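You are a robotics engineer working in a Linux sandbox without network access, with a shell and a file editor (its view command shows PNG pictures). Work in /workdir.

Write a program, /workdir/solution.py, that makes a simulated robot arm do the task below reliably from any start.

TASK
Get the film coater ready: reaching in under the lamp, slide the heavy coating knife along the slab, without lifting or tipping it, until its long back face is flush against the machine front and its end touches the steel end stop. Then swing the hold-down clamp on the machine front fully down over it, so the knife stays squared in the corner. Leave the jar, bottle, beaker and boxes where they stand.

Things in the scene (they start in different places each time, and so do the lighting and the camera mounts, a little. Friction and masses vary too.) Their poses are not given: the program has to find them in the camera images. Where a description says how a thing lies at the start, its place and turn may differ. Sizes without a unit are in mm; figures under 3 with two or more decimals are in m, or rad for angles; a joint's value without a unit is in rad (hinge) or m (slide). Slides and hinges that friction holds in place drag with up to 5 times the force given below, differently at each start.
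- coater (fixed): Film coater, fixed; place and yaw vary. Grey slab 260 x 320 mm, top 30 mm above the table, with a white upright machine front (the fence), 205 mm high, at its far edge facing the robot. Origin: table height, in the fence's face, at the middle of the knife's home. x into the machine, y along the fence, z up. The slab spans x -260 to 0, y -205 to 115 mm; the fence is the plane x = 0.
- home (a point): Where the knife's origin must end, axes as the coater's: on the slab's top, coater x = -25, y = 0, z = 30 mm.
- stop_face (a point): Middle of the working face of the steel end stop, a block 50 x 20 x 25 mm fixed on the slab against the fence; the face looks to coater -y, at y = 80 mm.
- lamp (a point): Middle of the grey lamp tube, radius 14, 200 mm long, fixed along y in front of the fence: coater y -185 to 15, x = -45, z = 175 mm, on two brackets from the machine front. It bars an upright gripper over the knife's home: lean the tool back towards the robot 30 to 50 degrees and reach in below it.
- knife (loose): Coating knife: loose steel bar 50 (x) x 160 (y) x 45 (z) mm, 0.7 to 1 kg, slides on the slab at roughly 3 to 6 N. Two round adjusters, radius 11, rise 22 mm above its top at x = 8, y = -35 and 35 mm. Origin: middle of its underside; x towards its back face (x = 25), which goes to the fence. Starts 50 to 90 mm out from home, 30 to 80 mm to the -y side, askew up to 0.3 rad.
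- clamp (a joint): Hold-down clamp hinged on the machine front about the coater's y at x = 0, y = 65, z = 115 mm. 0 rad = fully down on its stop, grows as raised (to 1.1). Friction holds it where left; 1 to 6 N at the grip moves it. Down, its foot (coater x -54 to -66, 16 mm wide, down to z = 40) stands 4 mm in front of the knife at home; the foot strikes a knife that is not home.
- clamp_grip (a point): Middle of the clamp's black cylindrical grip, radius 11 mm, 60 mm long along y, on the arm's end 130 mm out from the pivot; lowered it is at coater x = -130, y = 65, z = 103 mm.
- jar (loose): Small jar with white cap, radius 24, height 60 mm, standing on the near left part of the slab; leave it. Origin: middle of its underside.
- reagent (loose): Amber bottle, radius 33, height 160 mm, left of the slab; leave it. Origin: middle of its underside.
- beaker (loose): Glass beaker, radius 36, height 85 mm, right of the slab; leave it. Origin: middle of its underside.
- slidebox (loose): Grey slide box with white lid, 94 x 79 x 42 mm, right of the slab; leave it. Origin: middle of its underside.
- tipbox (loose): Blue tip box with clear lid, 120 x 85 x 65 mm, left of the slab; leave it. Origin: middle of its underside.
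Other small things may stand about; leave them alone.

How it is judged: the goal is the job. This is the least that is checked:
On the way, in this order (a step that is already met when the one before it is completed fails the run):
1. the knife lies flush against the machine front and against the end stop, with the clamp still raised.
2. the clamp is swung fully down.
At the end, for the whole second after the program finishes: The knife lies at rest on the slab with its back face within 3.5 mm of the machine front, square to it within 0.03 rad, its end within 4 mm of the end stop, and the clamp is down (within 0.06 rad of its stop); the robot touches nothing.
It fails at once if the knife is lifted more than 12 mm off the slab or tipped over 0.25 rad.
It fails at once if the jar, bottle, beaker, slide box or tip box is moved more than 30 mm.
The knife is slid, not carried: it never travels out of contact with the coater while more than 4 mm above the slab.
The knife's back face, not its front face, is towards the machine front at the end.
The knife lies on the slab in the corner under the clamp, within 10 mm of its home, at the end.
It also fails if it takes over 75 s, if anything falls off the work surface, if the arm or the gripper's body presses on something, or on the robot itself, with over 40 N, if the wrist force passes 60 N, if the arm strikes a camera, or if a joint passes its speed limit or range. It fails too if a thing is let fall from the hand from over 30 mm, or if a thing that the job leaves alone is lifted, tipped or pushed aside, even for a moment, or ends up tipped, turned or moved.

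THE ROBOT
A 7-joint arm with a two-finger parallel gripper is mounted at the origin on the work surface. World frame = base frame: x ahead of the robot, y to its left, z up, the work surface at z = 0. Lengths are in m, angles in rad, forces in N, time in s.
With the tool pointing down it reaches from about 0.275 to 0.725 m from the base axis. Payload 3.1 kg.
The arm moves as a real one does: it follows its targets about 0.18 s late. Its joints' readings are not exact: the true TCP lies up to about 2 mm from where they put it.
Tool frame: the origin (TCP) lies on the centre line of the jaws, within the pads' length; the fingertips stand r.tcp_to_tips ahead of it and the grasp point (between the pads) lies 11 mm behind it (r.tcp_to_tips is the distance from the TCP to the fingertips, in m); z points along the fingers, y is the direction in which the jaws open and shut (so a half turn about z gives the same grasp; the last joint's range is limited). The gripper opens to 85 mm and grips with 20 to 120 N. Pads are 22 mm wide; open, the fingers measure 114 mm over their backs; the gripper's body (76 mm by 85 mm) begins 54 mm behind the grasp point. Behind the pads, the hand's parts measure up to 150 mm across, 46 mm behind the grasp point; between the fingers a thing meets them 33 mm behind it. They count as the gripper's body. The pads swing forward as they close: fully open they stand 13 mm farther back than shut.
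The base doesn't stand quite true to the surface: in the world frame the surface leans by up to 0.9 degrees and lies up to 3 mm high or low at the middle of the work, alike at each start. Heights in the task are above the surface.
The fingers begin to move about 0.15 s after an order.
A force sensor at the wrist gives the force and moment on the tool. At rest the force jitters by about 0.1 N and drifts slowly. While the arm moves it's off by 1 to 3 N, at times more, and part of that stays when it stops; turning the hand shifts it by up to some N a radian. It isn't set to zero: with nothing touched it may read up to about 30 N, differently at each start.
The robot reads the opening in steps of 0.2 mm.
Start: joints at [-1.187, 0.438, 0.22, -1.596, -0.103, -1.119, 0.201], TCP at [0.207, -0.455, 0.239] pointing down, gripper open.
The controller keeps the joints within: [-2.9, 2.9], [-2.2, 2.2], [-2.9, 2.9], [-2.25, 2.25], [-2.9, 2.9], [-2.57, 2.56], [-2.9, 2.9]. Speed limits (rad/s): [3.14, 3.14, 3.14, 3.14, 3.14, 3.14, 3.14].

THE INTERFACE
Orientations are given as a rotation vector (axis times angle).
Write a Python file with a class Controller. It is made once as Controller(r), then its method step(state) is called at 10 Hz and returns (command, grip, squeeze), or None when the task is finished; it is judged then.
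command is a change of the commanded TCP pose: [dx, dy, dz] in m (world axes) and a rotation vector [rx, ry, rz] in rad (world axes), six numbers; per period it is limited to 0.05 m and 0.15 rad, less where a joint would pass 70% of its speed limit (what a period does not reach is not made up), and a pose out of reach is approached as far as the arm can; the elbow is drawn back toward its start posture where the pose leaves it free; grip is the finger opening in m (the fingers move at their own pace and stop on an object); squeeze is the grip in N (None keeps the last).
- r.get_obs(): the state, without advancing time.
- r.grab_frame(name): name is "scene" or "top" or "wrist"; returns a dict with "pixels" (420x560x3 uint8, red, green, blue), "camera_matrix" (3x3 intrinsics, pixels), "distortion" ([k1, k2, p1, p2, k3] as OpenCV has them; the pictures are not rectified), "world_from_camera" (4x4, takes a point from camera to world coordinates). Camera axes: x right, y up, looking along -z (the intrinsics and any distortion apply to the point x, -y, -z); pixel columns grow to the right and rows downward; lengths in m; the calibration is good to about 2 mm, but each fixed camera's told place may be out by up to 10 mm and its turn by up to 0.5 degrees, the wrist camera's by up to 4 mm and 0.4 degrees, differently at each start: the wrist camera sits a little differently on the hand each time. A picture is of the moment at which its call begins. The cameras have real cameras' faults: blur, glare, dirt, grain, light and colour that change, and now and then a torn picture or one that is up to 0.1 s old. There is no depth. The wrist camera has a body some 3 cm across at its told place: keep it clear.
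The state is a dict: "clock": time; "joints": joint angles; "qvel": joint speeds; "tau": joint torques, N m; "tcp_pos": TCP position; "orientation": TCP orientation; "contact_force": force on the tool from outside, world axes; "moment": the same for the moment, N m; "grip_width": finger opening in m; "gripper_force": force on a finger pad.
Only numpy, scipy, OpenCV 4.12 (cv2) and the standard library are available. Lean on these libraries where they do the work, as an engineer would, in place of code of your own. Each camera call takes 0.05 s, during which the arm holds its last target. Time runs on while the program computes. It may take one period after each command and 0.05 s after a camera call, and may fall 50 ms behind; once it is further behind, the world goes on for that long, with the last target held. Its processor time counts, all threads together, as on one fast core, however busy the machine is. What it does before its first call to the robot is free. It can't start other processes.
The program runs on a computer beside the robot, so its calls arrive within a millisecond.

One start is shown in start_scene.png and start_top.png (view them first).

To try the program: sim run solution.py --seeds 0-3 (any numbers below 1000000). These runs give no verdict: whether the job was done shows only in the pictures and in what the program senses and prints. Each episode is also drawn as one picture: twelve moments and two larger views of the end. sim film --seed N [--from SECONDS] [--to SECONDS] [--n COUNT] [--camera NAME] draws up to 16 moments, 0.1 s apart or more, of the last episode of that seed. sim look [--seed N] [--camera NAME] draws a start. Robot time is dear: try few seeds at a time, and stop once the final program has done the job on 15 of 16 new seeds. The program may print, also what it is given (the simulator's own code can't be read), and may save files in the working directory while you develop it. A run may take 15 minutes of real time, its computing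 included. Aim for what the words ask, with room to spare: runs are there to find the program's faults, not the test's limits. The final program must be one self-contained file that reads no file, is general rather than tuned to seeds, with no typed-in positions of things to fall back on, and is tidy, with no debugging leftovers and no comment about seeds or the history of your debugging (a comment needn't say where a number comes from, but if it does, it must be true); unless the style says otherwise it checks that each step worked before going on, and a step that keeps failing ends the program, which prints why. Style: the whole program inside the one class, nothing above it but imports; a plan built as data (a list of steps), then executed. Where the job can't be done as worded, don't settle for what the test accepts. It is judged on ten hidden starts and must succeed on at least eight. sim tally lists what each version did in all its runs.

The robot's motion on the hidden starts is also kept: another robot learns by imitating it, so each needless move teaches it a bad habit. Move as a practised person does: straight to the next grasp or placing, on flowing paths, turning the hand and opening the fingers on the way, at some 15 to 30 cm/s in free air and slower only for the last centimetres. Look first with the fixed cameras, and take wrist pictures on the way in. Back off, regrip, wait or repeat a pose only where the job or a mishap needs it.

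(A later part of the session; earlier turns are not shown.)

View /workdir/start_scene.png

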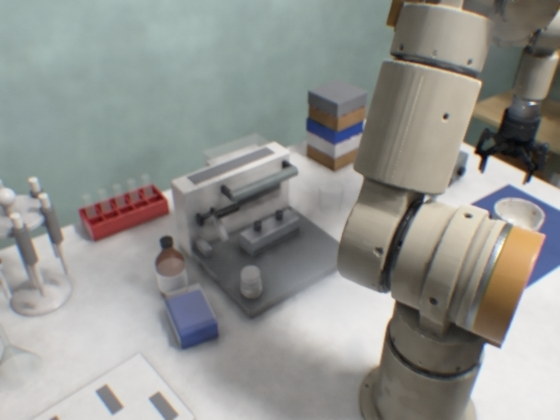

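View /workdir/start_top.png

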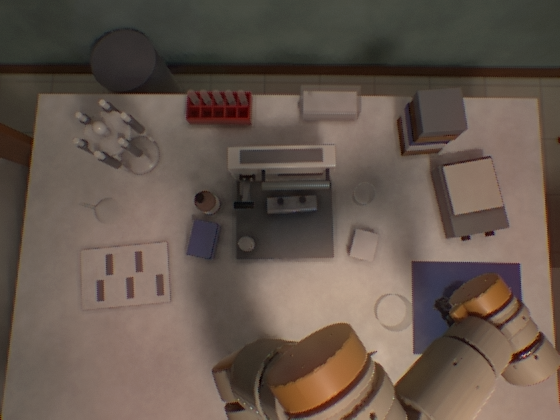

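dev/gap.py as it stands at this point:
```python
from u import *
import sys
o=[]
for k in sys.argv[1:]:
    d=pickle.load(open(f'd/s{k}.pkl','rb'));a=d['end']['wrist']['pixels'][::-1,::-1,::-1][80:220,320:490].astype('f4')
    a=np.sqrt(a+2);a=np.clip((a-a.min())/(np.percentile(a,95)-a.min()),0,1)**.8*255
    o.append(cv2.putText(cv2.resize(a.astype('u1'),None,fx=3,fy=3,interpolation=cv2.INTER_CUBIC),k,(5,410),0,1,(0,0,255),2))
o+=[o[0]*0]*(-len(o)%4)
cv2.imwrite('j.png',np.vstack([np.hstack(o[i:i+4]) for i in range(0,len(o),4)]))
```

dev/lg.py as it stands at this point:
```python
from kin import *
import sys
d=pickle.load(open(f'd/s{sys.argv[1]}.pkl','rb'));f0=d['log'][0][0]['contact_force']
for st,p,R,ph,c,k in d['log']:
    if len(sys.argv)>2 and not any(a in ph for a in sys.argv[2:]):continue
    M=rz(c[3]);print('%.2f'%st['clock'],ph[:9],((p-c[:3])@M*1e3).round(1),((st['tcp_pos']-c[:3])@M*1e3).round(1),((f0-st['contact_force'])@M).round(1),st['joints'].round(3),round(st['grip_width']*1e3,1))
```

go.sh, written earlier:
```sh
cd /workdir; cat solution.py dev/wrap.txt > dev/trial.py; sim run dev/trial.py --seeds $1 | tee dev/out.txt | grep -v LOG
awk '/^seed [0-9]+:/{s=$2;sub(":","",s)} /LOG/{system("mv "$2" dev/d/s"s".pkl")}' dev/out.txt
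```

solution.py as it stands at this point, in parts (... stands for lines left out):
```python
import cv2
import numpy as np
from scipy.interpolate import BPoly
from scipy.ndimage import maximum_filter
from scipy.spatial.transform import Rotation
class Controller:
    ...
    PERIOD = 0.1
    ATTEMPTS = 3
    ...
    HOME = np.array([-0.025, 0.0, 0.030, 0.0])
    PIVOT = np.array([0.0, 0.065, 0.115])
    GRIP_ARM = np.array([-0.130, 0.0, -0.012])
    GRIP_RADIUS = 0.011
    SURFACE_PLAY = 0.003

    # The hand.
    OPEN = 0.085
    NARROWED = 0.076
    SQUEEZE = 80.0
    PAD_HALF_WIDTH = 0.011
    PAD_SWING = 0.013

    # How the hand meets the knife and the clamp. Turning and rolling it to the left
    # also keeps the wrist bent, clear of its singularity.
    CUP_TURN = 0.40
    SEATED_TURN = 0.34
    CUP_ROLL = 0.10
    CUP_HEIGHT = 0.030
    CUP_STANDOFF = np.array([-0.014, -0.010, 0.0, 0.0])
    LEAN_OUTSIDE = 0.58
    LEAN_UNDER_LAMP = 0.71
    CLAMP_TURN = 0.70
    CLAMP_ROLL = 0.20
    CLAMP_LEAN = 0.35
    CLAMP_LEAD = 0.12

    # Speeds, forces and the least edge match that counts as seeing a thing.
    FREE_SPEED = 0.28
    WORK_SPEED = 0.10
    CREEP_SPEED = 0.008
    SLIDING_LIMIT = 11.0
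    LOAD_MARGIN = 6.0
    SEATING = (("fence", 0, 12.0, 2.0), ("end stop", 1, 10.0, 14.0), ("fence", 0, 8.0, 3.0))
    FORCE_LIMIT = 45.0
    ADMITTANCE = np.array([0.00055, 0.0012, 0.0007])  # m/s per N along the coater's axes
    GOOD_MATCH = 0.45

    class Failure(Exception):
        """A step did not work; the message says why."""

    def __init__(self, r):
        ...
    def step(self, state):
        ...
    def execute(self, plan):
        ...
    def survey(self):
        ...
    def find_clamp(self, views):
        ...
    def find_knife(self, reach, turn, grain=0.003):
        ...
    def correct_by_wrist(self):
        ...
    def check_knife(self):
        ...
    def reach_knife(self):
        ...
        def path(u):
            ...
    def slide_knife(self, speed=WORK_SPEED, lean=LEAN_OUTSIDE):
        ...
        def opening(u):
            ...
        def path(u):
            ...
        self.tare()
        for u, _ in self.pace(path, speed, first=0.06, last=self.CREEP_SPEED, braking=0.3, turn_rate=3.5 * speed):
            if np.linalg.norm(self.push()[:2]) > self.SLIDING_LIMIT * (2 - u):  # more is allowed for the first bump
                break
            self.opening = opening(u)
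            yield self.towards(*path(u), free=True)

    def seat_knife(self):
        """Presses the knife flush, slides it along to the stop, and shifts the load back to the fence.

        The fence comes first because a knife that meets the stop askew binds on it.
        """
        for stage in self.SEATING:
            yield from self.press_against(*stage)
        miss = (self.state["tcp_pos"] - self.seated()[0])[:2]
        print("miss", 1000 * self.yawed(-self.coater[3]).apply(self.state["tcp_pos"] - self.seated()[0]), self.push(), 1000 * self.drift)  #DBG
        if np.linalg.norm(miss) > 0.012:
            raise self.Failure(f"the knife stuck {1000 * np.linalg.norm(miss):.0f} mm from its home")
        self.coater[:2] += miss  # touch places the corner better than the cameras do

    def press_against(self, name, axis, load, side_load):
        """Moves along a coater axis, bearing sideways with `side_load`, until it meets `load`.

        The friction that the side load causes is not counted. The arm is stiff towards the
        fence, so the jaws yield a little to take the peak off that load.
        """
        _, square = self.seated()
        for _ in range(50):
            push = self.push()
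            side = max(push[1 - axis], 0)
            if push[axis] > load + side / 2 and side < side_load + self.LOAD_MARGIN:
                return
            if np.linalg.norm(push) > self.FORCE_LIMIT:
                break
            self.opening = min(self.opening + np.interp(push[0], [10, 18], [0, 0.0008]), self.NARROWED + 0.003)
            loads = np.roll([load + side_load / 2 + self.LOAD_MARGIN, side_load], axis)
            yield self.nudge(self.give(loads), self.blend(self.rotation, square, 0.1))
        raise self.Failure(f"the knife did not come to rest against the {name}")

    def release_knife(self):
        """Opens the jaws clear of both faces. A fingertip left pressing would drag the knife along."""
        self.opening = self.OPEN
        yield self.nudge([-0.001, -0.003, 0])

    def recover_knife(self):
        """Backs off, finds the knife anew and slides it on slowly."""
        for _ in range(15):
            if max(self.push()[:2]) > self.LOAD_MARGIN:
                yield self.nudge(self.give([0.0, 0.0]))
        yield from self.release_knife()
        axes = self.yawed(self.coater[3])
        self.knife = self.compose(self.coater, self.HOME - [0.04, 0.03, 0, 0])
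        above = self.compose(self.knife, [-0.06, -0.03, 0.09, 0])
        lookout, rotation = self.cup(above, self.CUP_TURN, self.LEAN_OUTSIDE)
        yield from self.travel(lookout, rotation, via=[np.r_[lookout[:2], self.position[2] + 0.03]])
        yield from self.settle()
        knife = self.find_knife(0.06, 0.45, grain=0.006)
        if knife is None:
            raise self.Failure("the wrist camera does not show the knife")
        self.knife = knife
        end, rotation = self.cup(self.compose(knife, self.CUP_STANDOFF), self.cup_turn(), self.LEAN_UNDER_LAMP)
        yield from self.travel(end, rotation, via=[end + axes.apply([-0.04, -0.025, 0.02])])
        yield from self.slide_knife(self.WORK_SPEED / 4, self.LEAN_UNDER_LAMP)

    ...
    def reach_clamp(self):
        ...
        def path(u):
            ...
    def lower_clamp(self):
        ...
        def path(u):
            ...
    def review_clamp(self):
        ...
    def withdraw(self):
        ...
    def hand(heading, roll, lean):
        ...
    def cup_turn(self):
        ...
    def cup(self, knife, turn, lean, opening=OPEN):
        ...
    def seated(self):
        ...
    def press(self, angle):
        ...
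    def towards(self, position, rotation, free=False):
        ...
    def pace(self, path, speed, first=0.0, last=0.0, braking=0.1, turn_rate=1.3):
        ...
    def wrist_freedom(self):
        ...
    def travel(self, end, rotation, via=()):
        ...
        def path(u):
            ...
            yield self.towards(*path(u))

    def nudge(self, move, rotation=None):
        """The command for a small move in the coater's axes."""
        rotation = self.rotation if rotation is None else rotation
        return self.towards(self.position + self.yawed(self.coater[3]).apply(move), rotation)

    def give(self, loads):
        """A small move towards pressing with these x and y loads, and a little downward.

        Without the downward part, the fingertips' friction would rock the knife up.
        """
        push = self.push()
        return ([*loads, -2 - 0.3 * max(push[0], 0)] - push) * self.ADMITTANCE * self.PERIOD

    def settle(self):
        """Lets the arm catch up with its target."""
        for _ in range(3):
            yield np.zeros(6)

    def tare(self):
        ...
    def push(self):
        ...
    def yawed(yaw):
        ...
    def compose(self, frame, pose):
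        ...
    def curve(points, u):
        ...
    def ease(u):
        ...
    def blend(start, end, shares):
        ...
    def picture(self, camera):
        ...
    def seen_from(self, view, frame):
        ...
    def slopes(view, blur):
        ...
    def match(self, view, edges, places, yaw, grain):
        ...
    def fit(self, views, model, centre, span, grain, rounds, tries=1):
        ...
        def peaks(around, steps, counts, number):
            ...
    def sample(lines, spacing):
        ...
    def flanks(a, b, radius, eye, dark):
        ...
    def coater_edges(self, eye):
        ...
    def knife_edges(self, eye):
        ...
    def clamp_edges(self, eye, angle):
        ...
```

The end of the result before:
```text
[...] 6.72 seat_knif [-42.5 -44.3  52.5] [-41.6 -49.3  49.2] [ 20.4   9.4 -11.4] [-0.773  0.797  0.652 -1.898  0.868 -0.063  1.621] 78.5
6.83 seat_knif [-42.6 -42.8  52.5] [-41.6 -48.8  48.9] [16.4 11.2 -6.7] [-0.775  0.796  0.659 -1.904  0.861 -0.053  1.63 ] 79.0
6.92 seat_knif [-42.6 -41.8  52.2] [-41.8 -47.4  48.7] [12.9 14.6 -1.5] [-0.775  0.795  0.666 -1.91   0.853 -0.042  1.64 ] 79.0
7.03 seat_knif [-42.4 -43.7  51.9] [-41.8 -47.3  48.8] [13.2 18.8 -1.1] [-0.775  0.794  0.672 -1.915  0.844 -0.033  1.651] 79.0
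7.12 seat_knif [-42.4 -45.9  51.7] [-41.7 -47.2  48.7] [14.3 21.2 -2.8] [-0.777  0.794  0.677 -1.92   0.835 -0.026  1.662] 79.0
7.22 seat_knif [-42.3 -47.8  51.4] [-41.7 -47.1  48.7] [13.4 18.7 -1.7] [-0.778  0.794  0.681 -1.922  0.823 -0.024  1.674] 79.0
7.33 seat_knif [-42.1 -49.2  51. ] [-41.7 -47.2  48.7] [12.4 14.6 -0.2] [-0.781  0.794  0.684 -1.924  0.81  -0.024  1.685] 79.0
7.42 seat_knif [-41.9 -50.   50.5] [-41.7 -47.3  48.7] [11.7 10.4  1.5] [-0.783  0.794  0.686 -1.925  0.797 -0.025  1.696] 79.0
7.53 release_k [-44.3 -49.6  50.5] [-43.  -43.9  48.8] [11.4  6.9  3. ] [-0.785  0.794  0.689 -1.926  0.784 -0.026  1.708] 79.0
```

```bash
cd /workdir && cp solution.py dev/v8.py && python - <<'E'
s=open('solution.py').read()
a=s.index('    def seat_knife');b=s.index('        miss = (')
s=s[:a]+'''    def seat_knife(self):
        """Presses the knife flush, slides it along to the stop, and checks where it ended.

        The fence comes first because a knife that meets the stop askew binds on it. In between,
        parting the jaws a little unloads the fence more smoothly than reversing the arm would.
        """
        yield from self.press_against("fence", 0, self.FENCE_LOAD, side_load=2.0)
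        self.opening = self.EASED
        yield self.nudge([-0.001, 0, 0])
        yield from self.press_against("end stop", 1, self.STOP_LOAD, side_load=self.LIGHT_LOAD)
'''+s[b:]
a=s.index('    def press_against');b=s.index('    def recover_knife')
s=s[:a]+'''    def press_against(self, name, axis, load, side_load):
        """Moves along a coater axis until it meets `load` on top of the side load's friction."""
        _, square = self.seated()
        aim = np.roll([load + side_load / 2 + self.LIGHT_LOAD, side_load], axis)
        for _ in range(60):
            push = self.push()
            if push[axis] > load + np.clip(push[1 - axis] / 2, 0, 7):
                return
            if np.linalg.norm(push) > self.FORCE_LIMIT:
                break
            yield self.nudge(self.give(aim), self.blend(self.rotation, square, 0.1))
        raise self.Failure(f"the knife did not come to rest against the {name}")

    def release_knife(self):
        """Eases off, then opens the jaws clear of both faces, or a fingertip would drag the knife along."""
        for _ in range(15):
            if np.all(self.push()[:2] < [self.FENCE_LOAD, self.STOP_LOAD]):
                break
            yield self.nudge(self.give([self.LIGHT_LOAD, 2.0]))
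        self.opening = self.OPEN
        yield self.nudge([-0.001, -0.003, 0])

'''+s[b:]
s=s.replace('''        for _ in range(15):
            if max(self.push()[:2]) > self.LOAD_MARGIN:
                yield self.nudge(self.give([0.0, 0.0]))
''','')
a=s.index('    LOAD_MARGIN');b=s.index('    FORCE_LIMIT')
s=s[:a]+'''    FENCE_LOAD = 12.5
    STOP_LOAD = 10.0
    LIGHT_LOAD = 6.0
'''+s[b:]
s=s.replace('    NARROWED = 0.076\n','    EASED = 0.079\n    NARROWED = 0.074\n')
open('solution.py','w').write(s)
E
cd dev; export OMP_NUM_THREADS=1; python push2d.py; sh go.sh 14-17 | grep -v -E 'sight|coater|drawn|^    clamp'; python gap.py 14 15 16 17; for k in 14 16 17; do python lg.py $k | awk '$2~/seat|release/{n=5} n>0{print;n--}' | cut -c1-85; done
```

View /workdir/dev/j.png

```text
bad 0 of 600 | x y yaw ms mp ok gapx gapy yaw peak T
[]
[[ 0.01  0.   -0.   15.75  4.5  -0.14]
 [ 0.01  0.   -0.   16.73  5.1  -0.06]
 [ 0.01  0.   -0.   17.94  6.1   0.05]
 [ 0.02  0.   -0.   19.2   6.9   0.19]
 [ 0.03  0.   -0.   27.46  7.4   0.26]]
seed 14: ran (16.51 s, 0.21 s of it while the program computed)
  peaks (forces smoothed over 0.04 s; joint_speed as a share of its limit): {'wrist_N': 28.59, 'joint_speed': 0.4}
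  printed:
    knife [-0.089  -0.054   0.03    0.1193] 0.74223185 [ 0.5721 -0.0216  0.03    0.2348]
    miss [ 0.1543 -5.372  -1.7523] [10.4781 16.093  -7.2583] [ 1.138  -2.4833  2.1551]
    check [ 0. -1.  0.  0.] 0.29911742
    The scene camera does not show the seated knife; going by touch alone.
    stop -0.0025529206403871185 -0.04966133432143766 7.066296167654904 [  7.7845   2.2736 -21.6318]
    The knife is in its corner and the clamp is down.
seed 15: ran (17.82 s, 0.22 s of it while the program computed)
  peaks (forces smoothed over 0.04 s; joint_speed as a share of its limit): {'wrist_N': 34.38, 'joint_speed': 0.61}
  printed:
    knife [-0.092  -0.073   0.03   -0.0954] 0.8169216 [ 0.5673 -0.043   0.03   -0.2278]
    miss [ 0.0597  1.7786 -0.2124] [ 2.9835 12.3557 -4.6908] [ 0.6929 -2.7858  1.3608]
    check [ 0. -3.  0.  0.] 0.5199227
    stop -0.0021073089716019122 -0.06191692421704346 7.196139696251583 [  8.4551   1.9989 -20.7449]
    The knife is in its corner and the clamp is down.
seed 16: ran (17.8 s, 0.2 s of it while the program computed)
  peaks (forces smoothed over 0.04 s; joint_speed as a share of its limit): {'wrist_N': 53.16, 'joint_speed': 0.46}
  printed:
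    knife [-0.09   -0.078   0.03    0.2028] 0.80786884 [ 0.5408 -0.0136  0.03    0.1653]
    miss [ 1.1108 -1.6731 -1.5419] [ 28.7381  29.6763 -31.4529] [-0.1695 -4.3122  0.4892]
    check [ 0. -4.  0.  0.] 0.39623776
    stop -0.0022621862676076854 -0.025150154530226076 2.967228328915089 [  0.1875   3.7097 -14.5898]
    The knife is in its corner and the clamp is down.
seed 17: ran (16.92 s, 0.23 s of it while the program computed)
  peaks (forces smoothed over 0.04 s; joint_speed as a share of its limit): {'wrist_N': 27.38, 'joint_speed': 0.44}
  printed:
    knife [-0.107  -0.062   0.03    0.0597] 0.82086957 [ 0.5643 -0.0718  0.03    0.019 ]
    miss [ 1.4267 -3.2779 -1.6616] [ 13.3987  17.5939 -13.5266] [ 0.4716 -2.8149  1.748 ]
    check [-1. -3.  0.  0.] 0.5700864
    stop -0.0026381027227261045 -0.04966133432143766 6.86545756327718 [  5.9234   2.5321 -18.5819]
    The knife is in its corner and the clamp is down.
4 run
4.91 seat_knif [-49.7 -56.5  51.4] [-53.9 -62.4  50.8] [ 1.9  0.7 -1.8] [-0.732  0.79
5.01 seat_knif [-48.7 -56.5  51.4] [-52.3 -60.5  50.9] [ 1.2  1.7 -1.6] [-0.729  0.79
5.11 seat_knif [-47.7 -56.4  51.3] [-51.2 -58.2  51. ] [ 0.3  1.4 -0.6] [-0.725  0.79
5.21 seat_knif [-46.7 -56.3  51.2] [-50.5 -56.9  51. ] [ 0.9  1.3 -1.3] [-0.723  0.79
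5.31 seat_knif [-45.7 -56.4  51.3] [-50.2 -56.5  50.8] [ 1.1  2.2 -3.5] [-0.721  0.79
5.41 seat_knif [-44.7 -56.4  51.4] [-49.7 -55.9  50.6] [ 2.   2.1 -4.4] [-0.718  0.79
5.51 seat_knif [-43.8 -56.2  51.5] [-48.3 -55.4  50.6] [ 2.5  0.5 -3.9] [-0.716  0.79
5.61 seat_knif [-42.9 -56.   51.5] [-47.  -55.2  50.7] [ 3.5  0.1 -3. ] [-0.714  0.79
5.71 seat_knif [-42.2 -55.6  51.5] [-46.5 -55.   50.5] [ 6.5 -0.8 -3.9] [-0.712  0.79
5.81 seat_knif [-41.6 -55.2  51.4] [-45.9 -54.7  50.4] [ 8.3 -1.1 -4.5] [-0.71   0.79
5.91 seat_knif [-41.  -54.9  51.4] [-45.2 -54.5  50.3] [ 8.2 -0.9 -3.9] [-0.709  0.79
6.01 seat_knif [-40.6 -54.7  51.5] [-44.9 -54.3  50.2] [12.5  0.5 -7.7] [-0.708  0.79
6.11 seat_knif [-41.6 -54.7  51.5] [-44.8 -54.2  50.1] [ 16.4   1.6 -11.2] [-0.708  0
6.21 seat_knif [-42.4 -52.8  51.9] [-44.6 -54.2  50.1] [ 20.5   2.7 -13.4] [-0.708  0
6.31 seat_knif [-42.7 -51.   51.1] [-42.9 -55.1  50. ] [10.6  4.4  6. ] [-0.708  0.79
6.41 seat_knif [-43.1 -49.3  50.4] [-42.6 -53.4  49.9] [13.   4.9  4.7] [-0.708  0.79
6.51 seat_knif [-43.6 -48.4  49.9] [-42.6 -53.1  49.6] [14.4 11.   0.4] [-0.709  0.79
6.61 seat_knif [-44.2 -47.8  49.7] [-42.6 -53.   49.3] [16.1 14.1 -4.5] [-0.713  0.79
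6.71 seat_knif [-44.8 -47.4  49.8] [-42.7 -52.8  49.2] [16.9 16.1 -8.1] [-0.716  0.79
6.81 seat_knif [-45.  -46.3  49.4] [-42.9 -50.6  49. ] [9.9 9.5 0.4] [-0.718  0.798  
6.91 seat_knif [-45.1 -45.3  49.1] [-42.9 -49.7  48.9] [ 8.2 10.6 -0.1] [-0.721  0.79
7.01 seat_knif [-45.3 -44.5  49. ] [-42.9 -49.6  48.9] [ 8.7 12.5 -2.1] [-0.724  0.79
7.11 seat_knif [-45.5 -43.9  48.9] [-42.9 -49.4  48.8] [ 9.2 13.9 -4.1] [-0.726  0.79
7.21 release_k [-45.9 -40.2  49.1] [-43.  -43.9  48.7] [10.2 16.1 -7.2] [-0.729  0.79
7.31 release_k [-46.1 -41.8  49.2] [-43.  -43.8  48.6] [ 9.4 15.1 -6.7] [-0.731  0.79
7.41 release_k [-46.2 -43.3  49.3] [-43.1 -43.8  48.6] [ 7.6 14.8 -6.6] [-0.733  0.79
7.51 release_k [-46.2 -44.4  49.4] [-43.1 -43.9  48.7] [ 5.5 11.2 -4.1] [-0.735  0.79
7.61 release_k [-47.2 -47.4  49.4] [-43.2 -44.   48.7] [ 4.1  7.2 -2.2] [-0.737  0.79
7.71 reach_cla [-51.8 -52.   50.5] [-43.2 -44.2  48.8] [ 2.9  3.8 -0.6] [-0.738  0.79
7.81 reach_cla [-61.7 -58.4  55.1] [-43.9 -43.9  49. ] [-0.4 -0.7 -0.3] [-0.742  0.79
7.91 reach_cla [-76.6 -63.8  65.7] [-48.9 -46.1  48. ] [ 0.2 -0.4  0.5] [-0.754  0.79
8.01 reach_cla [-94.3 -65.9  83.1] [-56.4 -50.4  51. ] [-1.  -1.6 -0.2] [-0.764  0.78
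6.10 seat_knif [-49.6 -56.4  51.2] [-52.3 -56.8  50.6] [ 0.7 -0.1  1.6] [-0.96   0.82
6.20 seat_knif [-48.5 -56.3  51. ] [-51.4 -56.3  51.1] [1.3 0.7 1.7] [-0.952  0.824  
6.30 seat_knif [-47.4 -56.1  50.8] [-51.4 -55.6  51.3] [0.4 1.  1.1] [-0.947  0.821  
6.40 seat_knif [-46.4 -56.   50.6] [-51.3 -55.1  50.9] [ 1.5  0.7 -0.3] [-0.942  0.82
6.50 seat_knif [-45.3 -55.7  50.5] [-49.  -55.5  51.1] [1.3 0.  0.5] [-0.936  0.82   
6.60 seat_knif [-44.4 -55.4  50.2] [-47.3 -55.1  51.3] [ 3.3 -0.1  1.4] [-0.932  0.82
6.70 seat_knif [-43.5 -55.1  49.9] [-46.1 -54.7  51.3] [ 4.5 -0.4  1. ] [-0.928  0.82
6.80 seat_knif [-42.6 -54.8  49.6] [-44.8 -54.3  51.5] [ 4.3 -0.5  1.3] [-0.924  0.82
6.90 seat_knif [-42.1 -54.7  49.4] [-44.1 -54.1  51.4] [ 9.8  1.1 -2.1] [-0.921  0.82
7.00 seat_knif [-43.1 -54.7  49.4] [-43.8 -54.   51.1] [15.4  3.4 -8.3] [-0.918  0.81
7.10 seat_knif [-43.8 -53.   49.8] [-43.6 -54.   50.9] [ 20.1   5.2 -12.9] [-0.916  0
7.20 seat_knif [-43.6 -51.   49.3] [-42.6 -54.6  51. ] [3.8 2.2 4.2] [-0.916  0.82   
7.30 seat_knif [-43.5 -48.9  48.8] [-42.3 -53.9  51.4] [5.3 1.3 4.1] [-0.916  0.82   
7.40 seat_knif [-43.7 -46.8  48.1] [-42.2 -53.2  51.5] [10.8  1.8  5.7] [-0.915  0.82
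7.50 seat_knif [-44.1 -45.6  47.7] [-42.  -49.8  50.9] [13.9  9.1 -0.3] [-0.905  0.82
7.60 seat_knif [-44.5 -44.5  47.6] [-42.  -48.8  50. ] [14.1 10.  -4.3] [-0.897  0.81
7.70 seat_knif [-44.8 -43.1  47.6] [-42.1 -48.1  49.7] [11.9  7.6 -5.4] [-0.893  0.81
7.80 seat_knif [-45.  -41.7  47.5] [-42.2 -47.6  49.5] [10.5  7.6 -3.4] [-0.892  0.81
7.90 seat_knif [-45.1 -40.4  47.3] [-42.3 -47.2  49.5] [ 9.   7.8 -1. ] [-0.892  0.81
8.00 seat_knif [-45.2 -39.2  46.9] [-42.3 -46.6  49.6] [9.  9.3 0.5] [-0.891  0.819  
8.10 seat_knif [-45.4 -38.2  46.5] [-42.3 -46.4  49.7] [ 9.3 11.   1.4] [-0.891  0.81
8.20 seat_knif [-45.6 -37.5  46.1] [-42.3 -46.3  49.7] [10.7 13.1  1. ] [-0.89   0.81
8.30 seat_knif [-46.  -37.2  46. ] [-42.2 -46.2  49.5] [14.7 16.7 -4.8] [-0.889  0.82
8.40 release_k [-48.4 -38.9  47.5] [-43.  -43.9  48.9] [ 29.6  29.8 -31.3] [-0.88   0
8.50 release_k [-49.5 -42.   49.1] [-43.  -43.8  48.5] [ 28.1  28.4 -32.7] [-0.873  0
8.60 release_k [-49.9 -43.9  49.4] [-43.3 -44.   48.9] [ 12.7  17.4 -10. ] [-0.871  0
8.70 release_k [-49.6 -45.3  48.8] [-43.8 -44.   49.7] [ 1.8 13.8  6. ] [-0.871  0.81
8.80 release_k [-49.2 -46.4  48.3] [-44.2 -44.1  50.8] [-0.  11.7  5.4] [-0.872  0.80
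8.90 release_k [-50.2 -49.4  48.3] [-44.7 -44.2  51. ] [-0.9  9.8  4.5] [-0.874  0.80
9.00 reach_cla [-55.  -54.1  49.5] [-45.7 -44.5  50.6] [-0.9  7.4  4.4] [-0.875  0.80
9.10 reach_cla [-65.2 -60.7  54.5] [-46.6 -43.2  50.9] [ 0.4 -1.8 -0.3] [-0.878  0.80
9.20 reach_cla [-80.4 -66.1  66. ] [-49.6 -47.1  51.4] [0.  0.2 0.9] [-0.888  0.801  
9.30 reach_cla [-89.5 -67.5  75.2] [-58.2 -51.9  53.8] [-0.1 -0.7  0.8] [-0.899  0.78
5.22 seat_knif [-49.7 -56.5  51.2] [-51.9 -57.2  51.4] [0.9 0.7 2.4] [-0.794  0.791  
5.33 seat_knif [-48.6 -56.3  50.8] [-51.  -56.8  51.6] [1.1 0.3 2.6] [-0.793  0.792  
5.42 seat_knif [-47.7 -56.1  50.6] [-50.2 -56.7  51.5] [1.4 0.5 0.9] [-0.793  0.792  
5.53 seat_knif [-46.7 -55.9  50.5] [-49.1 -56.5  51.3] [ 1.7  0.4 -1.5] [-0.792  0.79
5.62 seat_knif [-45.7 -55.8  50.6] [-47.9 -56.3  51.2] [ 2.3  0.7 -3.2] [-0.79   0.79
5.72 seat_knif [-44.8 -55.6  50.7] [-46.9 -56.1  51.1] [ 2.5  0.6 -4.2] [-0.788  0.79
5.83 seat_knif [-43.9 -55.4  50.8] [-46.1 -55.9  50.9] [ 2.5  0.6 -4.1] [-0.786  0.79
5.92 seat_knif [-42.9 -55.2  50.9] [-45.2 -55.7  50.9] [ 2.4  0.8 -4.1] [-0.784  0.79
6.03 seat_knif [-42.1 -55.1  51. ] [-44.6 -55.5  50.8] [ 4.5  0.9 -4.5] [-0.782  0.79
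6.12 seat_knif [-41.4 -54.9  51. ] [-44.1 -55.2  50.6] [ 5.8  0.7 -3.8] [-0.78   0.79
6.22 seat_knif [-40.9 -54.9  51.2] [-43.8 -55.2  50.5] [10.5  2.1 -7.5] [-0.778  0.79
6.33 seat_knif [-41.9 -54.9  51.2] [-43.6 -55.1  50.4] [ 15.2   3.7 -11.7] [-0.777  0
6.42 seat_knif [-42.7 -53.2  51.7] [-43.4 -55.1  50.3] [ 20.2   4.8 -14.7] [-0.777  0
6.53 seat_knif [-43.  -51.5  50.9] [-41.8 -55.7  50.2] [10.9  4.7  6.5] [-0.777  0.79
6.62 seat_knif [-43.2 -49.5  50.1] [-41.6 -52.8  50.3] [10.2  2.4  6. ] [-0.776  0.79
6.72 seat_knif [-43.4 -48.   49.4] [-41.6 -51.7  49.9] [10.6  6.9  4.1] [-0.778  0.79
6.83 seat_knif [-43.8 -47.   49.1] [-41.6 -51.5  49.7] [13.1 10.8 -0.2] [-0.781  0.79
6.92 seat_knif [-44.4 -46.5  49. ] [-41.5 -51.3  49.5] [15.3 14.4 -5. ] [-0.784  0.79
7.03 seat_knif [-44.7 -45.4  48.6] [-41.7 -49.8  49.3] [11.5 10.5 -0.7] [-0.786  0.79
7.12 seat_knif [-44.9 -44.4  48.3] [-41.7 -47.8  49.2] [ 9.7 10.2 -0.3] [-0.788  0.79
7.22 seat_knif [-45.1 -43.3  48.2] [-41.7 -47.6  49.1] [ 9.4 10.3 -2.3] [-0.791  0.79
7.33 seat_knif [-45.4 -42.6  48.2] [-41.7 -47.5  49. ] [11.  13.4 -6.1] [-0.793  0.79
7.42 seat_knif [-45.7 -42.2  48.5] [-41.6 -47.3  48.9] [11.9 15.1 -9.1] [-0.794  0.79
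7.53 release_k [-47.5 -40.8  49. ] [-43.  -43.9  48.8] [ 13.3  17.7 -13.3] [-0.796  0
7.62 release_k [-47.9 -42.8  49.7] [-43.  -43.9  48.7] [ 13.   18.9 -15.9] [-0.797  0
7.72 release_k [-48.  -44.4  50.2] [-43.2 -43.8  48.7] [  8.2  15.9 -11.6] [-0.799  0
7.83 release_k [-47.9 -45.6  50.7] [-43.3 -43.8  48.6] [ 3.7 12.2 -9.2] [-0.802  0.79
7.92 release_k [-48.9 -48.6  50.7] [-43.5 -44.   48.7] [ 0.4  7.5 -4.4] [-0.804  0.79
8.03 reach_cla [-53.6 -53.2  51.8] [-43.9 -44.1  48.8] [-0.9  4.2 -0.6] [-0.805  0.79
8.12 reach_cla [-63.6 -59.7  56.5] [-45.5 -43.9  49. ] [-0.4 -0.3 -0.1] [-0.81   0.79
8.22 reach_cla [-78.5 -65.1  67.4] [-50.1 -47.2  50.1] [-0.5  0.   0.5] [-0.823  0.78
8.32 reach_cla [-96.1 -67.   85.4] [-57.5 -52.8  53.8] [-0.3  0.3  0.5] [-0.836  0.76
```

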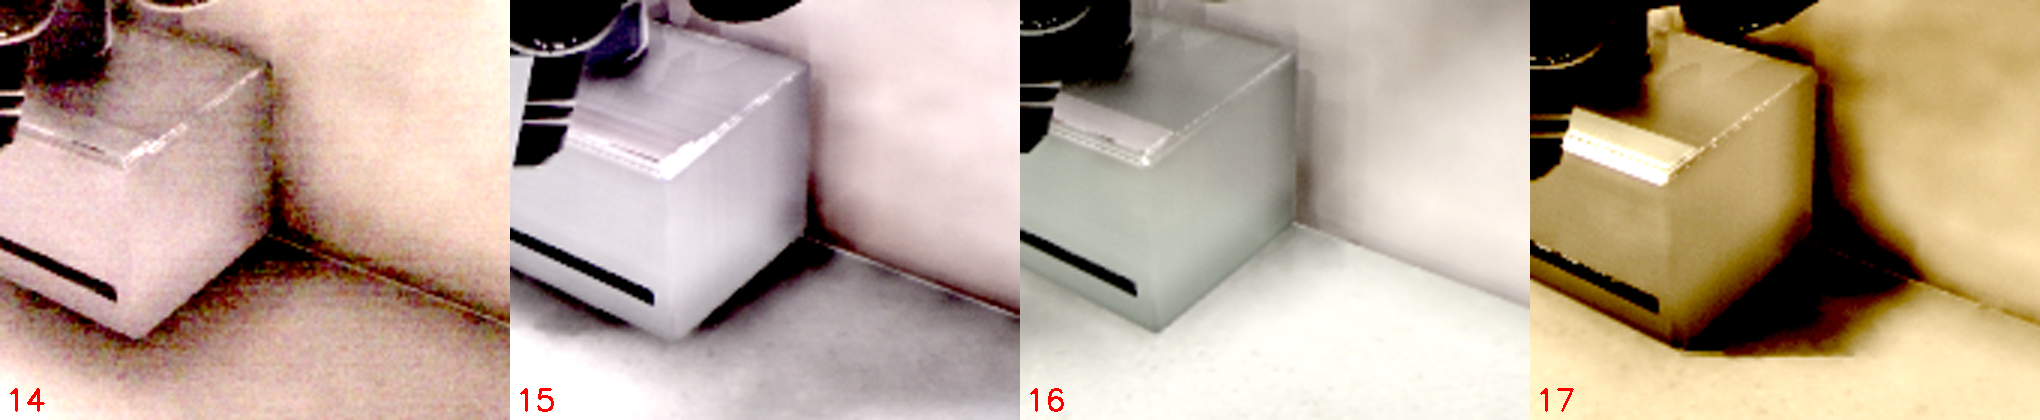

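```bash
cd /workdir && cp solution.py dev/v9.py && python - <<'E'
s=open('solution.py').read()
a=s.index('    def give');b=s.index('    def settle')
s=s[:a]+'''    def give(self, loads):
        """A small move towards pressing with these x and y loads, rising if the hand bears down."""
        push = self.push()
        return ([*loads, max(push[2], -2.0)] - push) * self.ADMITTANCE * self.PERIOD

'''+s[b:]
s=s.replace('np.clip(push[1 - axis] / 2, 0, 7)','max(push[1 - axis], 0) / 3').replace('load + side_load / 2 + self.LIGHT_LOAD, side_load','load + 7.0, self.LIGHT_LOAD')
s=s.replace(', side_load=2.0)',')').replace(', side_load=self.LIGHT_LOAD)',')').replace('axis, load, side_load):','axis, load):')
s=s.replace('LIGHT_LOAD = 6.0','LIGHT_LOAD = 3.0').replace('STOP_LOAD = 10.0','STOP_LOAD = 8.5').replace('self.give([self.LIGHT_LOAD, 2.0])','self.give([self.LIGHT_LOAD, 0.0])')
s=s.replace('self.nudge([-0.001, 0, 0])','self.nudge([-0.0015, 0, 0])').replace('0.0012, 0.0007]','0.0013, 0.0007]')
open('solution.py','w').write(s)
E
cd dev; export OMP_NUM_THREADS=1; python push2d.py; sh go.sh 14-17 | grep -v -E 'sight|coater|drawn|^    clamp'; python gap.py 14 15 16 17; for k in 14 15 16; do python lg.py $k | awk '$2~/seat|release/{n=5} n>0{print;n--}' | cut -d'[' -f1-4 | tail -n +9; done
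```

View /workdir/dev/j.png

```text
bad 1 of 600 | x y yaw ms mp ok gapx gapy yaw peak T
[[-58.36 -54.36   0.3    0.52   0.9    2.     0.01   0.    -0.    16.4   10.1    0.19]]
[[ 0.01  0.   -0.01 13.39  4.4  -0.14]
 [ 0.01  0.   -0.   15.57  5.   -0.06]
 [ 0.02  0.   -0.   17.19  5.9   0.04]
 [ 0.66  0.   -0.   18.83  6.7   0.19]
 [ 1.2   0.01 -0.   26.82 10.1   0.26]]
seed 14: ran (15.71 s, 0.21 s of it while the program computed)
  peaks (forces smoothed over 0.04 s; joint_speed as a share of its limit): {'wrist_N': 23.45, 'joint_speed': 0.39}
  printed:
    knife [-0.089  -0.054   0.03    0.1193] 0.74223185 [ 0.5721 -0.0216  0.03    0.2348]
    miss [-0.0111 -5.4489 -0.6631] [ 6.6258 11.4103 -4.2075] [ 1.138  -2.4833  2.1551]
    check [ 0. -2.  0.  0.] 0.34397888
    stop -0.002271418291811045 -0.03740574442583187 6.566771819890631 [  6.9062   1.7119 -15.765 ]
    The knife is in its corner and the clamp is down.
seed 15: ran (17.82 s, 0.22 s of it while the program computed)
  peaks (forces smoothed over 0.04 s; joint_speed as a share of its limit): {'wrist_N': 29.22, 'joint_speed': 0.61}
  printed:
    knife [-0.092  -0.073   0.03   -0.0954] 0.8169216 [ 0.5673 -0.043   0.03   -0.2278]
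    miss [-0.0571  1.709   3.5292] [ 1.9257 10.4003  2.9339] [ 0.6929 -2.7858  1.3608]
    check [-1. -3.  0.  0.] 0.52834994
    stop -0.002212696965106231 -0.06191692421704346 7.23161747906627 [  7.2672   1.5235 -16.9166]
    The knife is in its corner and the clamp is down.
seed 16: ran (17.8 s, 0.2 s of it while the program computed)
  peaks (forces smoothed over 0.04 s; joint_speed as a share of its limit): {'wrist_N': 22.99, 'joint_speed': 0.47}
  printed:
    knife [-0.09   -0.078   0.03    0.2028] 0.80786884 [ 0.5408 -0.0136  0.03    0.1653]
    miss [ 0.5433 -2.3198  3.5046] [ 5.7706 10.9218  0.5947] [-0.1695 -4.3122  0.4892]
    check [ 0. -3.  0.  0.] 0.3888141
    stop -0.001922616743211869 -0.019022359582423178 2.740399857008929 [-2.5592  4.5953 -8.8238]
    The knife is in its corner and the clamp is down.
seed 17: ran (16.42 s, 0.23 s of it while the program computed)
  peaks (forces smoothed over 0.04 s; joint_speed as a share of its limit): {'wrist_N': 30.31, 'joint_speed': 0.43}
  printed:
    knife [-0.107  -0.062   0.03    0.0597] 0.82086957 [ 0.5643 -0.0718  0.03    0.019 ]
    miss [ 0.9793 -3.3348  0.3227] [ 4.7191 11.2124 -0.7366] [ 0.4716 -2.8149  1.748 ]
    check [-1. -3.  0.  0.] 0.56373143
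    stop -0.0022849690438538905 -0.043533539373634765 6.691237607817056 [  6.5426   2.8948 -15.7728]
    The knife is in its corner and the clamp is down.
4 run
5.71 seat_knif [-42.  -54.4  51.7] [-46.4 -54.3  50.7] [ 5.6 -0.7 -1.4] 
5.81 seat_knif [-41.4 -53.9  51.7] [-45.7 -53.9  50.7] [ 7.7 -0.7 -2.4] 
5.91 seat_knif [-40.9 -53.5  51.8] [-45.1 -53.6  50.6] [ 9.8 -0.4 -3.7] 
6.01 seat_knif [-42.4 -53.5  51.8] [-44.9 -53.6  50.4] [14.3  1.5 -7.5] 
6.11 seat_knif [-43.3 -51.8  52.4] [-44.7 -53.5  50.4] [ 19.1   2.4 -10.1] 
6.21 seat_knif [-43.7 -50.4  52.4] [-42.9 -54.1  50.4] [10.8  4.5  6.1] 
6.31 seat_knif [-44.2 -49.4  52.4] [-42.8 -53.2  50.2] [12.2  8.1  4.7] 
6.41 seat_knif [-44.6 -48.5  52.4] [-42.9 -52.5  49.9] [8.9 8.7 3. ] 
6.51 seat_knif [-44.8 -47.6  52.4] [-43.  -49.7  50. ] [7.4 8.3 0.7] 
6.61 seat_knif [-45.  -46.9  52.4] [-43.  -49.6  49.8] [ 6.9 10.5 -2.5] 
6.71 release_k [-45.2 -43.   52.6] [-43.  -43.9  49.8] [ 6.4 11.4 -4.2] 
6.81 release_k [-45.4 -44.6  52.8] [-43.  -43.9  49.7] [ 6.2 12.8 -5.8] 
6.91 release_k [-45.4 -46.1  52.8] [-43.1 -43.8  49.9] [ 2.9 11.  -0.7] 
7.01 release_k [-46.4 -49.1  52.8] [-43.3 -43.9  50. ] [1.4 7.3 1.4] 
7.11 reach_cla [-51.1 -53.6  54. ] [-43.3 -44.1  50. ] [0.9 3.4 2.1] 
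7.21 reach_cla [-60.9 -60.   58.5] [-44.1 -44.3  50.4] [-0.4 -0.5  0.1] 
7.31 reach_cla [-75.7 -65.4  69. ] [-48.1 -48.1  51.9] [ 0.1 -0.1  0.3] 
7.41 reach_cla [-93.4 -67.4  86.2] [-54.9 -52.7  55.8] [-1.  -0.3  0.4] 
6.72 seat_knif [-41.9 -54.7  51.6] [-44.7 -55.4  51.9] [ 5.3  2.5 -3. ] 
6.82 seat_knif [-41.4 -54.9  51.9] [-44.4 -55.4  51.7] [10.9  4.  -7.2] 
6.92 seat_knif [-42.9 -54.9  51.9] [-44.1 -55.4  51.6] [ 15.6   5.3 -11. ] 
7.02 seat_knif [-43.7 -53.6  52.6] [-44.  -55.4  51.6] [ 17.9   5.4 -12.1] 
7.12 seat_knif [-43.5 -51.7  52.6] [-43.3 -55.9  51.7] [1.1 1.2 1. ] 
7.22 seat_knif [-43.4 -49.9  52.6] [-43.1 -54.4  52.3] [1.2 1.9 0.1] 
7.32 seat_knif [-43.4 -48.3  52.6] [-43.  -53.8  52.4] [3.2 2.9 0.5] 
7.42 seat_knif [-43.4 -46.6  52.6] [-42.9 -52.1  52.5] [3.9 2.1 1.9] 
7.52 seat_knif [-43.5 -44.8  52.6] [-42.8 -50.1  52.6] [4.7 2.  3.4] 
7.62 seat_knif [-43.5 -43.1  52.6] [-42.9 -48.3  52.8] [3.8 2.4 2.9] 
7.72 seat_knif [-43.5 -41.4  52.6] [-43.  -46.2  53.1] [3.5 2.2 2.5] 
7.82 seat_knif [-43.5 -39.8  52.6] [-43.  -44.7  53.4] [3.7 3.4 1.4] 
7.92 seat_knif [-43.5 -38.3  52.6] [-43.  -43.5  53.7] [3.7 4.1 0.6] 
8.02 seat_knif [-43.5 -37.1  52.6] [-43.  -42.6  53.8] [4.3 6.1 1.4] 
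8.12 seat_knif [-43.5 -36.1  52.6] [-43.  -42.4  53.9] [3.4 8.1 2.6] 
8.22 release_k [-43.4 -39.2  52.6] [-43.  -43.9  54. ] [ 2.5 10.4  3.1] 
8.32 release_k [-43.3 -40.9  52.6] [-43.2 -43.8  53.8] [ 1.5 12.7  1.4] 
8.42 release_k [-43.1 -42.4  52.6] [-43.5 -43.8  53.8] [ 0.1 12.1  1.1] 
8.52 release_k [-42.9 -43.8  52.6] [-43.9 -43.8  53.8] [-0.4 10.3  0.3] 
8.62 release_k [-43.9 -46.8  52.6] [-43.9 -43.9  53.8] [0.3 7.9 0.8] 
8.72 reach_cla [-48.6 -51.3  53.8] [-43.9 -44.   53.8] [0.3 6.4 1.1] 
8.82 reach_cla [-58.4 -57.8  58.4] [-44.3 -42.2  54.5] [ 0.7 -0.1  0.2] 
8.92 reach_cla [-73.2 -63.2  69. ] [-45.3 -42.8  54.9] [-1.1 -0.3 -0.6] 
9.02 reach_cla [-87.6 -65.2  82.7] [-54.3 -50.   53.7] [-0.2  0.3  1.5] 
6.90 seat_knif [-41.9 -53.7  51.5] [-44.2 -53.4  52.3] [ 9.2  2.4 -1.4] 
7.00 seat_knif [-41.6 -53.9  51.8] [-43.9 -53.3  52.1] [14.   4.7 -6.7] 
7.10 seat_knif [-43.1 -53.9  51.8] [-43.7 -53.   52. ] [ 18.3   5.7 -10. ] 
7.20 seat_knif [-43.9 -52.7  52.4] [-43.7 -52.9  51.9] [ 19.8   6.  -10.3] 
7.30 seat_knif [-43.9 -50.9  52.4] [-42.6 -53.2  52.3] [3.9 1.7 4.1] 
7.40 seat_knif [-44.  -49.   52.4] [-42.3 -51.7  53. ] [5.6 1.1 4.6] 
7.50 seat_knif [-44.2 -47.   52.4] [-42.5 -50.4  53.3] [6.  0.1 5. ] 
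7.60 seat_knif [-44.5 -45.7  52.4] [-42.3 -49.4  53.8] [9.4 6.  4.5] 
7.70 seat_knif [-44.7 -44.5  52.4] [-42.3 -48.3  54.1] [7.8 5.9 4.2] 
7.80 seat_knif [-44.9 -43.3  52.4] [-42.3 -47.1  54.1] [7.9 6.1 0.4] 
7.90 seat_knif [-45.  -42.   52.4] [-42.5 -46.9  53.9] [ 6.4  5.7 -1.6] 
8.00 seat_knif [-45.2 -40.9  52.4] [-42.5 -46.6  53.9] [ 6.8  7.5 -0.8] 
8.10 seat_knif [-45.3 -40.1  52.4] [-42.5 -46.4  53.9] [ 6.7  9.4 -0. ] 
8.20 release_k [-46.  -39.2  52.4] [-43.  -43.9  53.9] [ 6.7 11.   0.7] 
8.30 release_k [-46.2 -40.7  52.4] [-43.1 -43.8  54. ] [ 6.  11.4  2.1] 
8.40 release_k [-46.2 -42.2  52.4] [-43.1 -43.8  54. ] [ 5.5 11.8  2.2] 
8.50 release_k [-46.4 -43.7  52.4] [-43.  -43.8  54. ] [ 5.8 11.9  2.3] 
8.60 release_k [-46.5 -45.3  52.4] [-43.  -43.8  54. ] [ 6.1 12.   2.3] 
8.70 release_k [-46.4 -46.7  52.4] [-43.1 -43.7  53.9] [ 2.8 11.5  2.5] 
8.80 release_k [-46.2 -48.   52.4] [-43.5 -43.7  53.8] [-0.1  9.7  1.3] 
8.90 release_k [-47.2 -51.   52.4] [-44.3 -43.9  53.8] [-1.3  7.6  1.4] 
9.00 reach_cla [-52.  -55.7  53.6] [-44.7 -44.1  53.9] [-1.3  4.9  1.1] 
9.10 reach_cla [-62.1 -62.2  58.4] [-45.7 -43.5  54.3] [ 0.9 -1.4  0.2] 
9.20 reach_cla [-75.1 -67.   67.9] [-46.  -48.8  56. ] [-0.6  0.1  0.3] 
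9.30 reach_cla [-82.2 -68.5  74.5] [-54.5 -54.7  57.9] [ 0.  -0.3  0.9]
```

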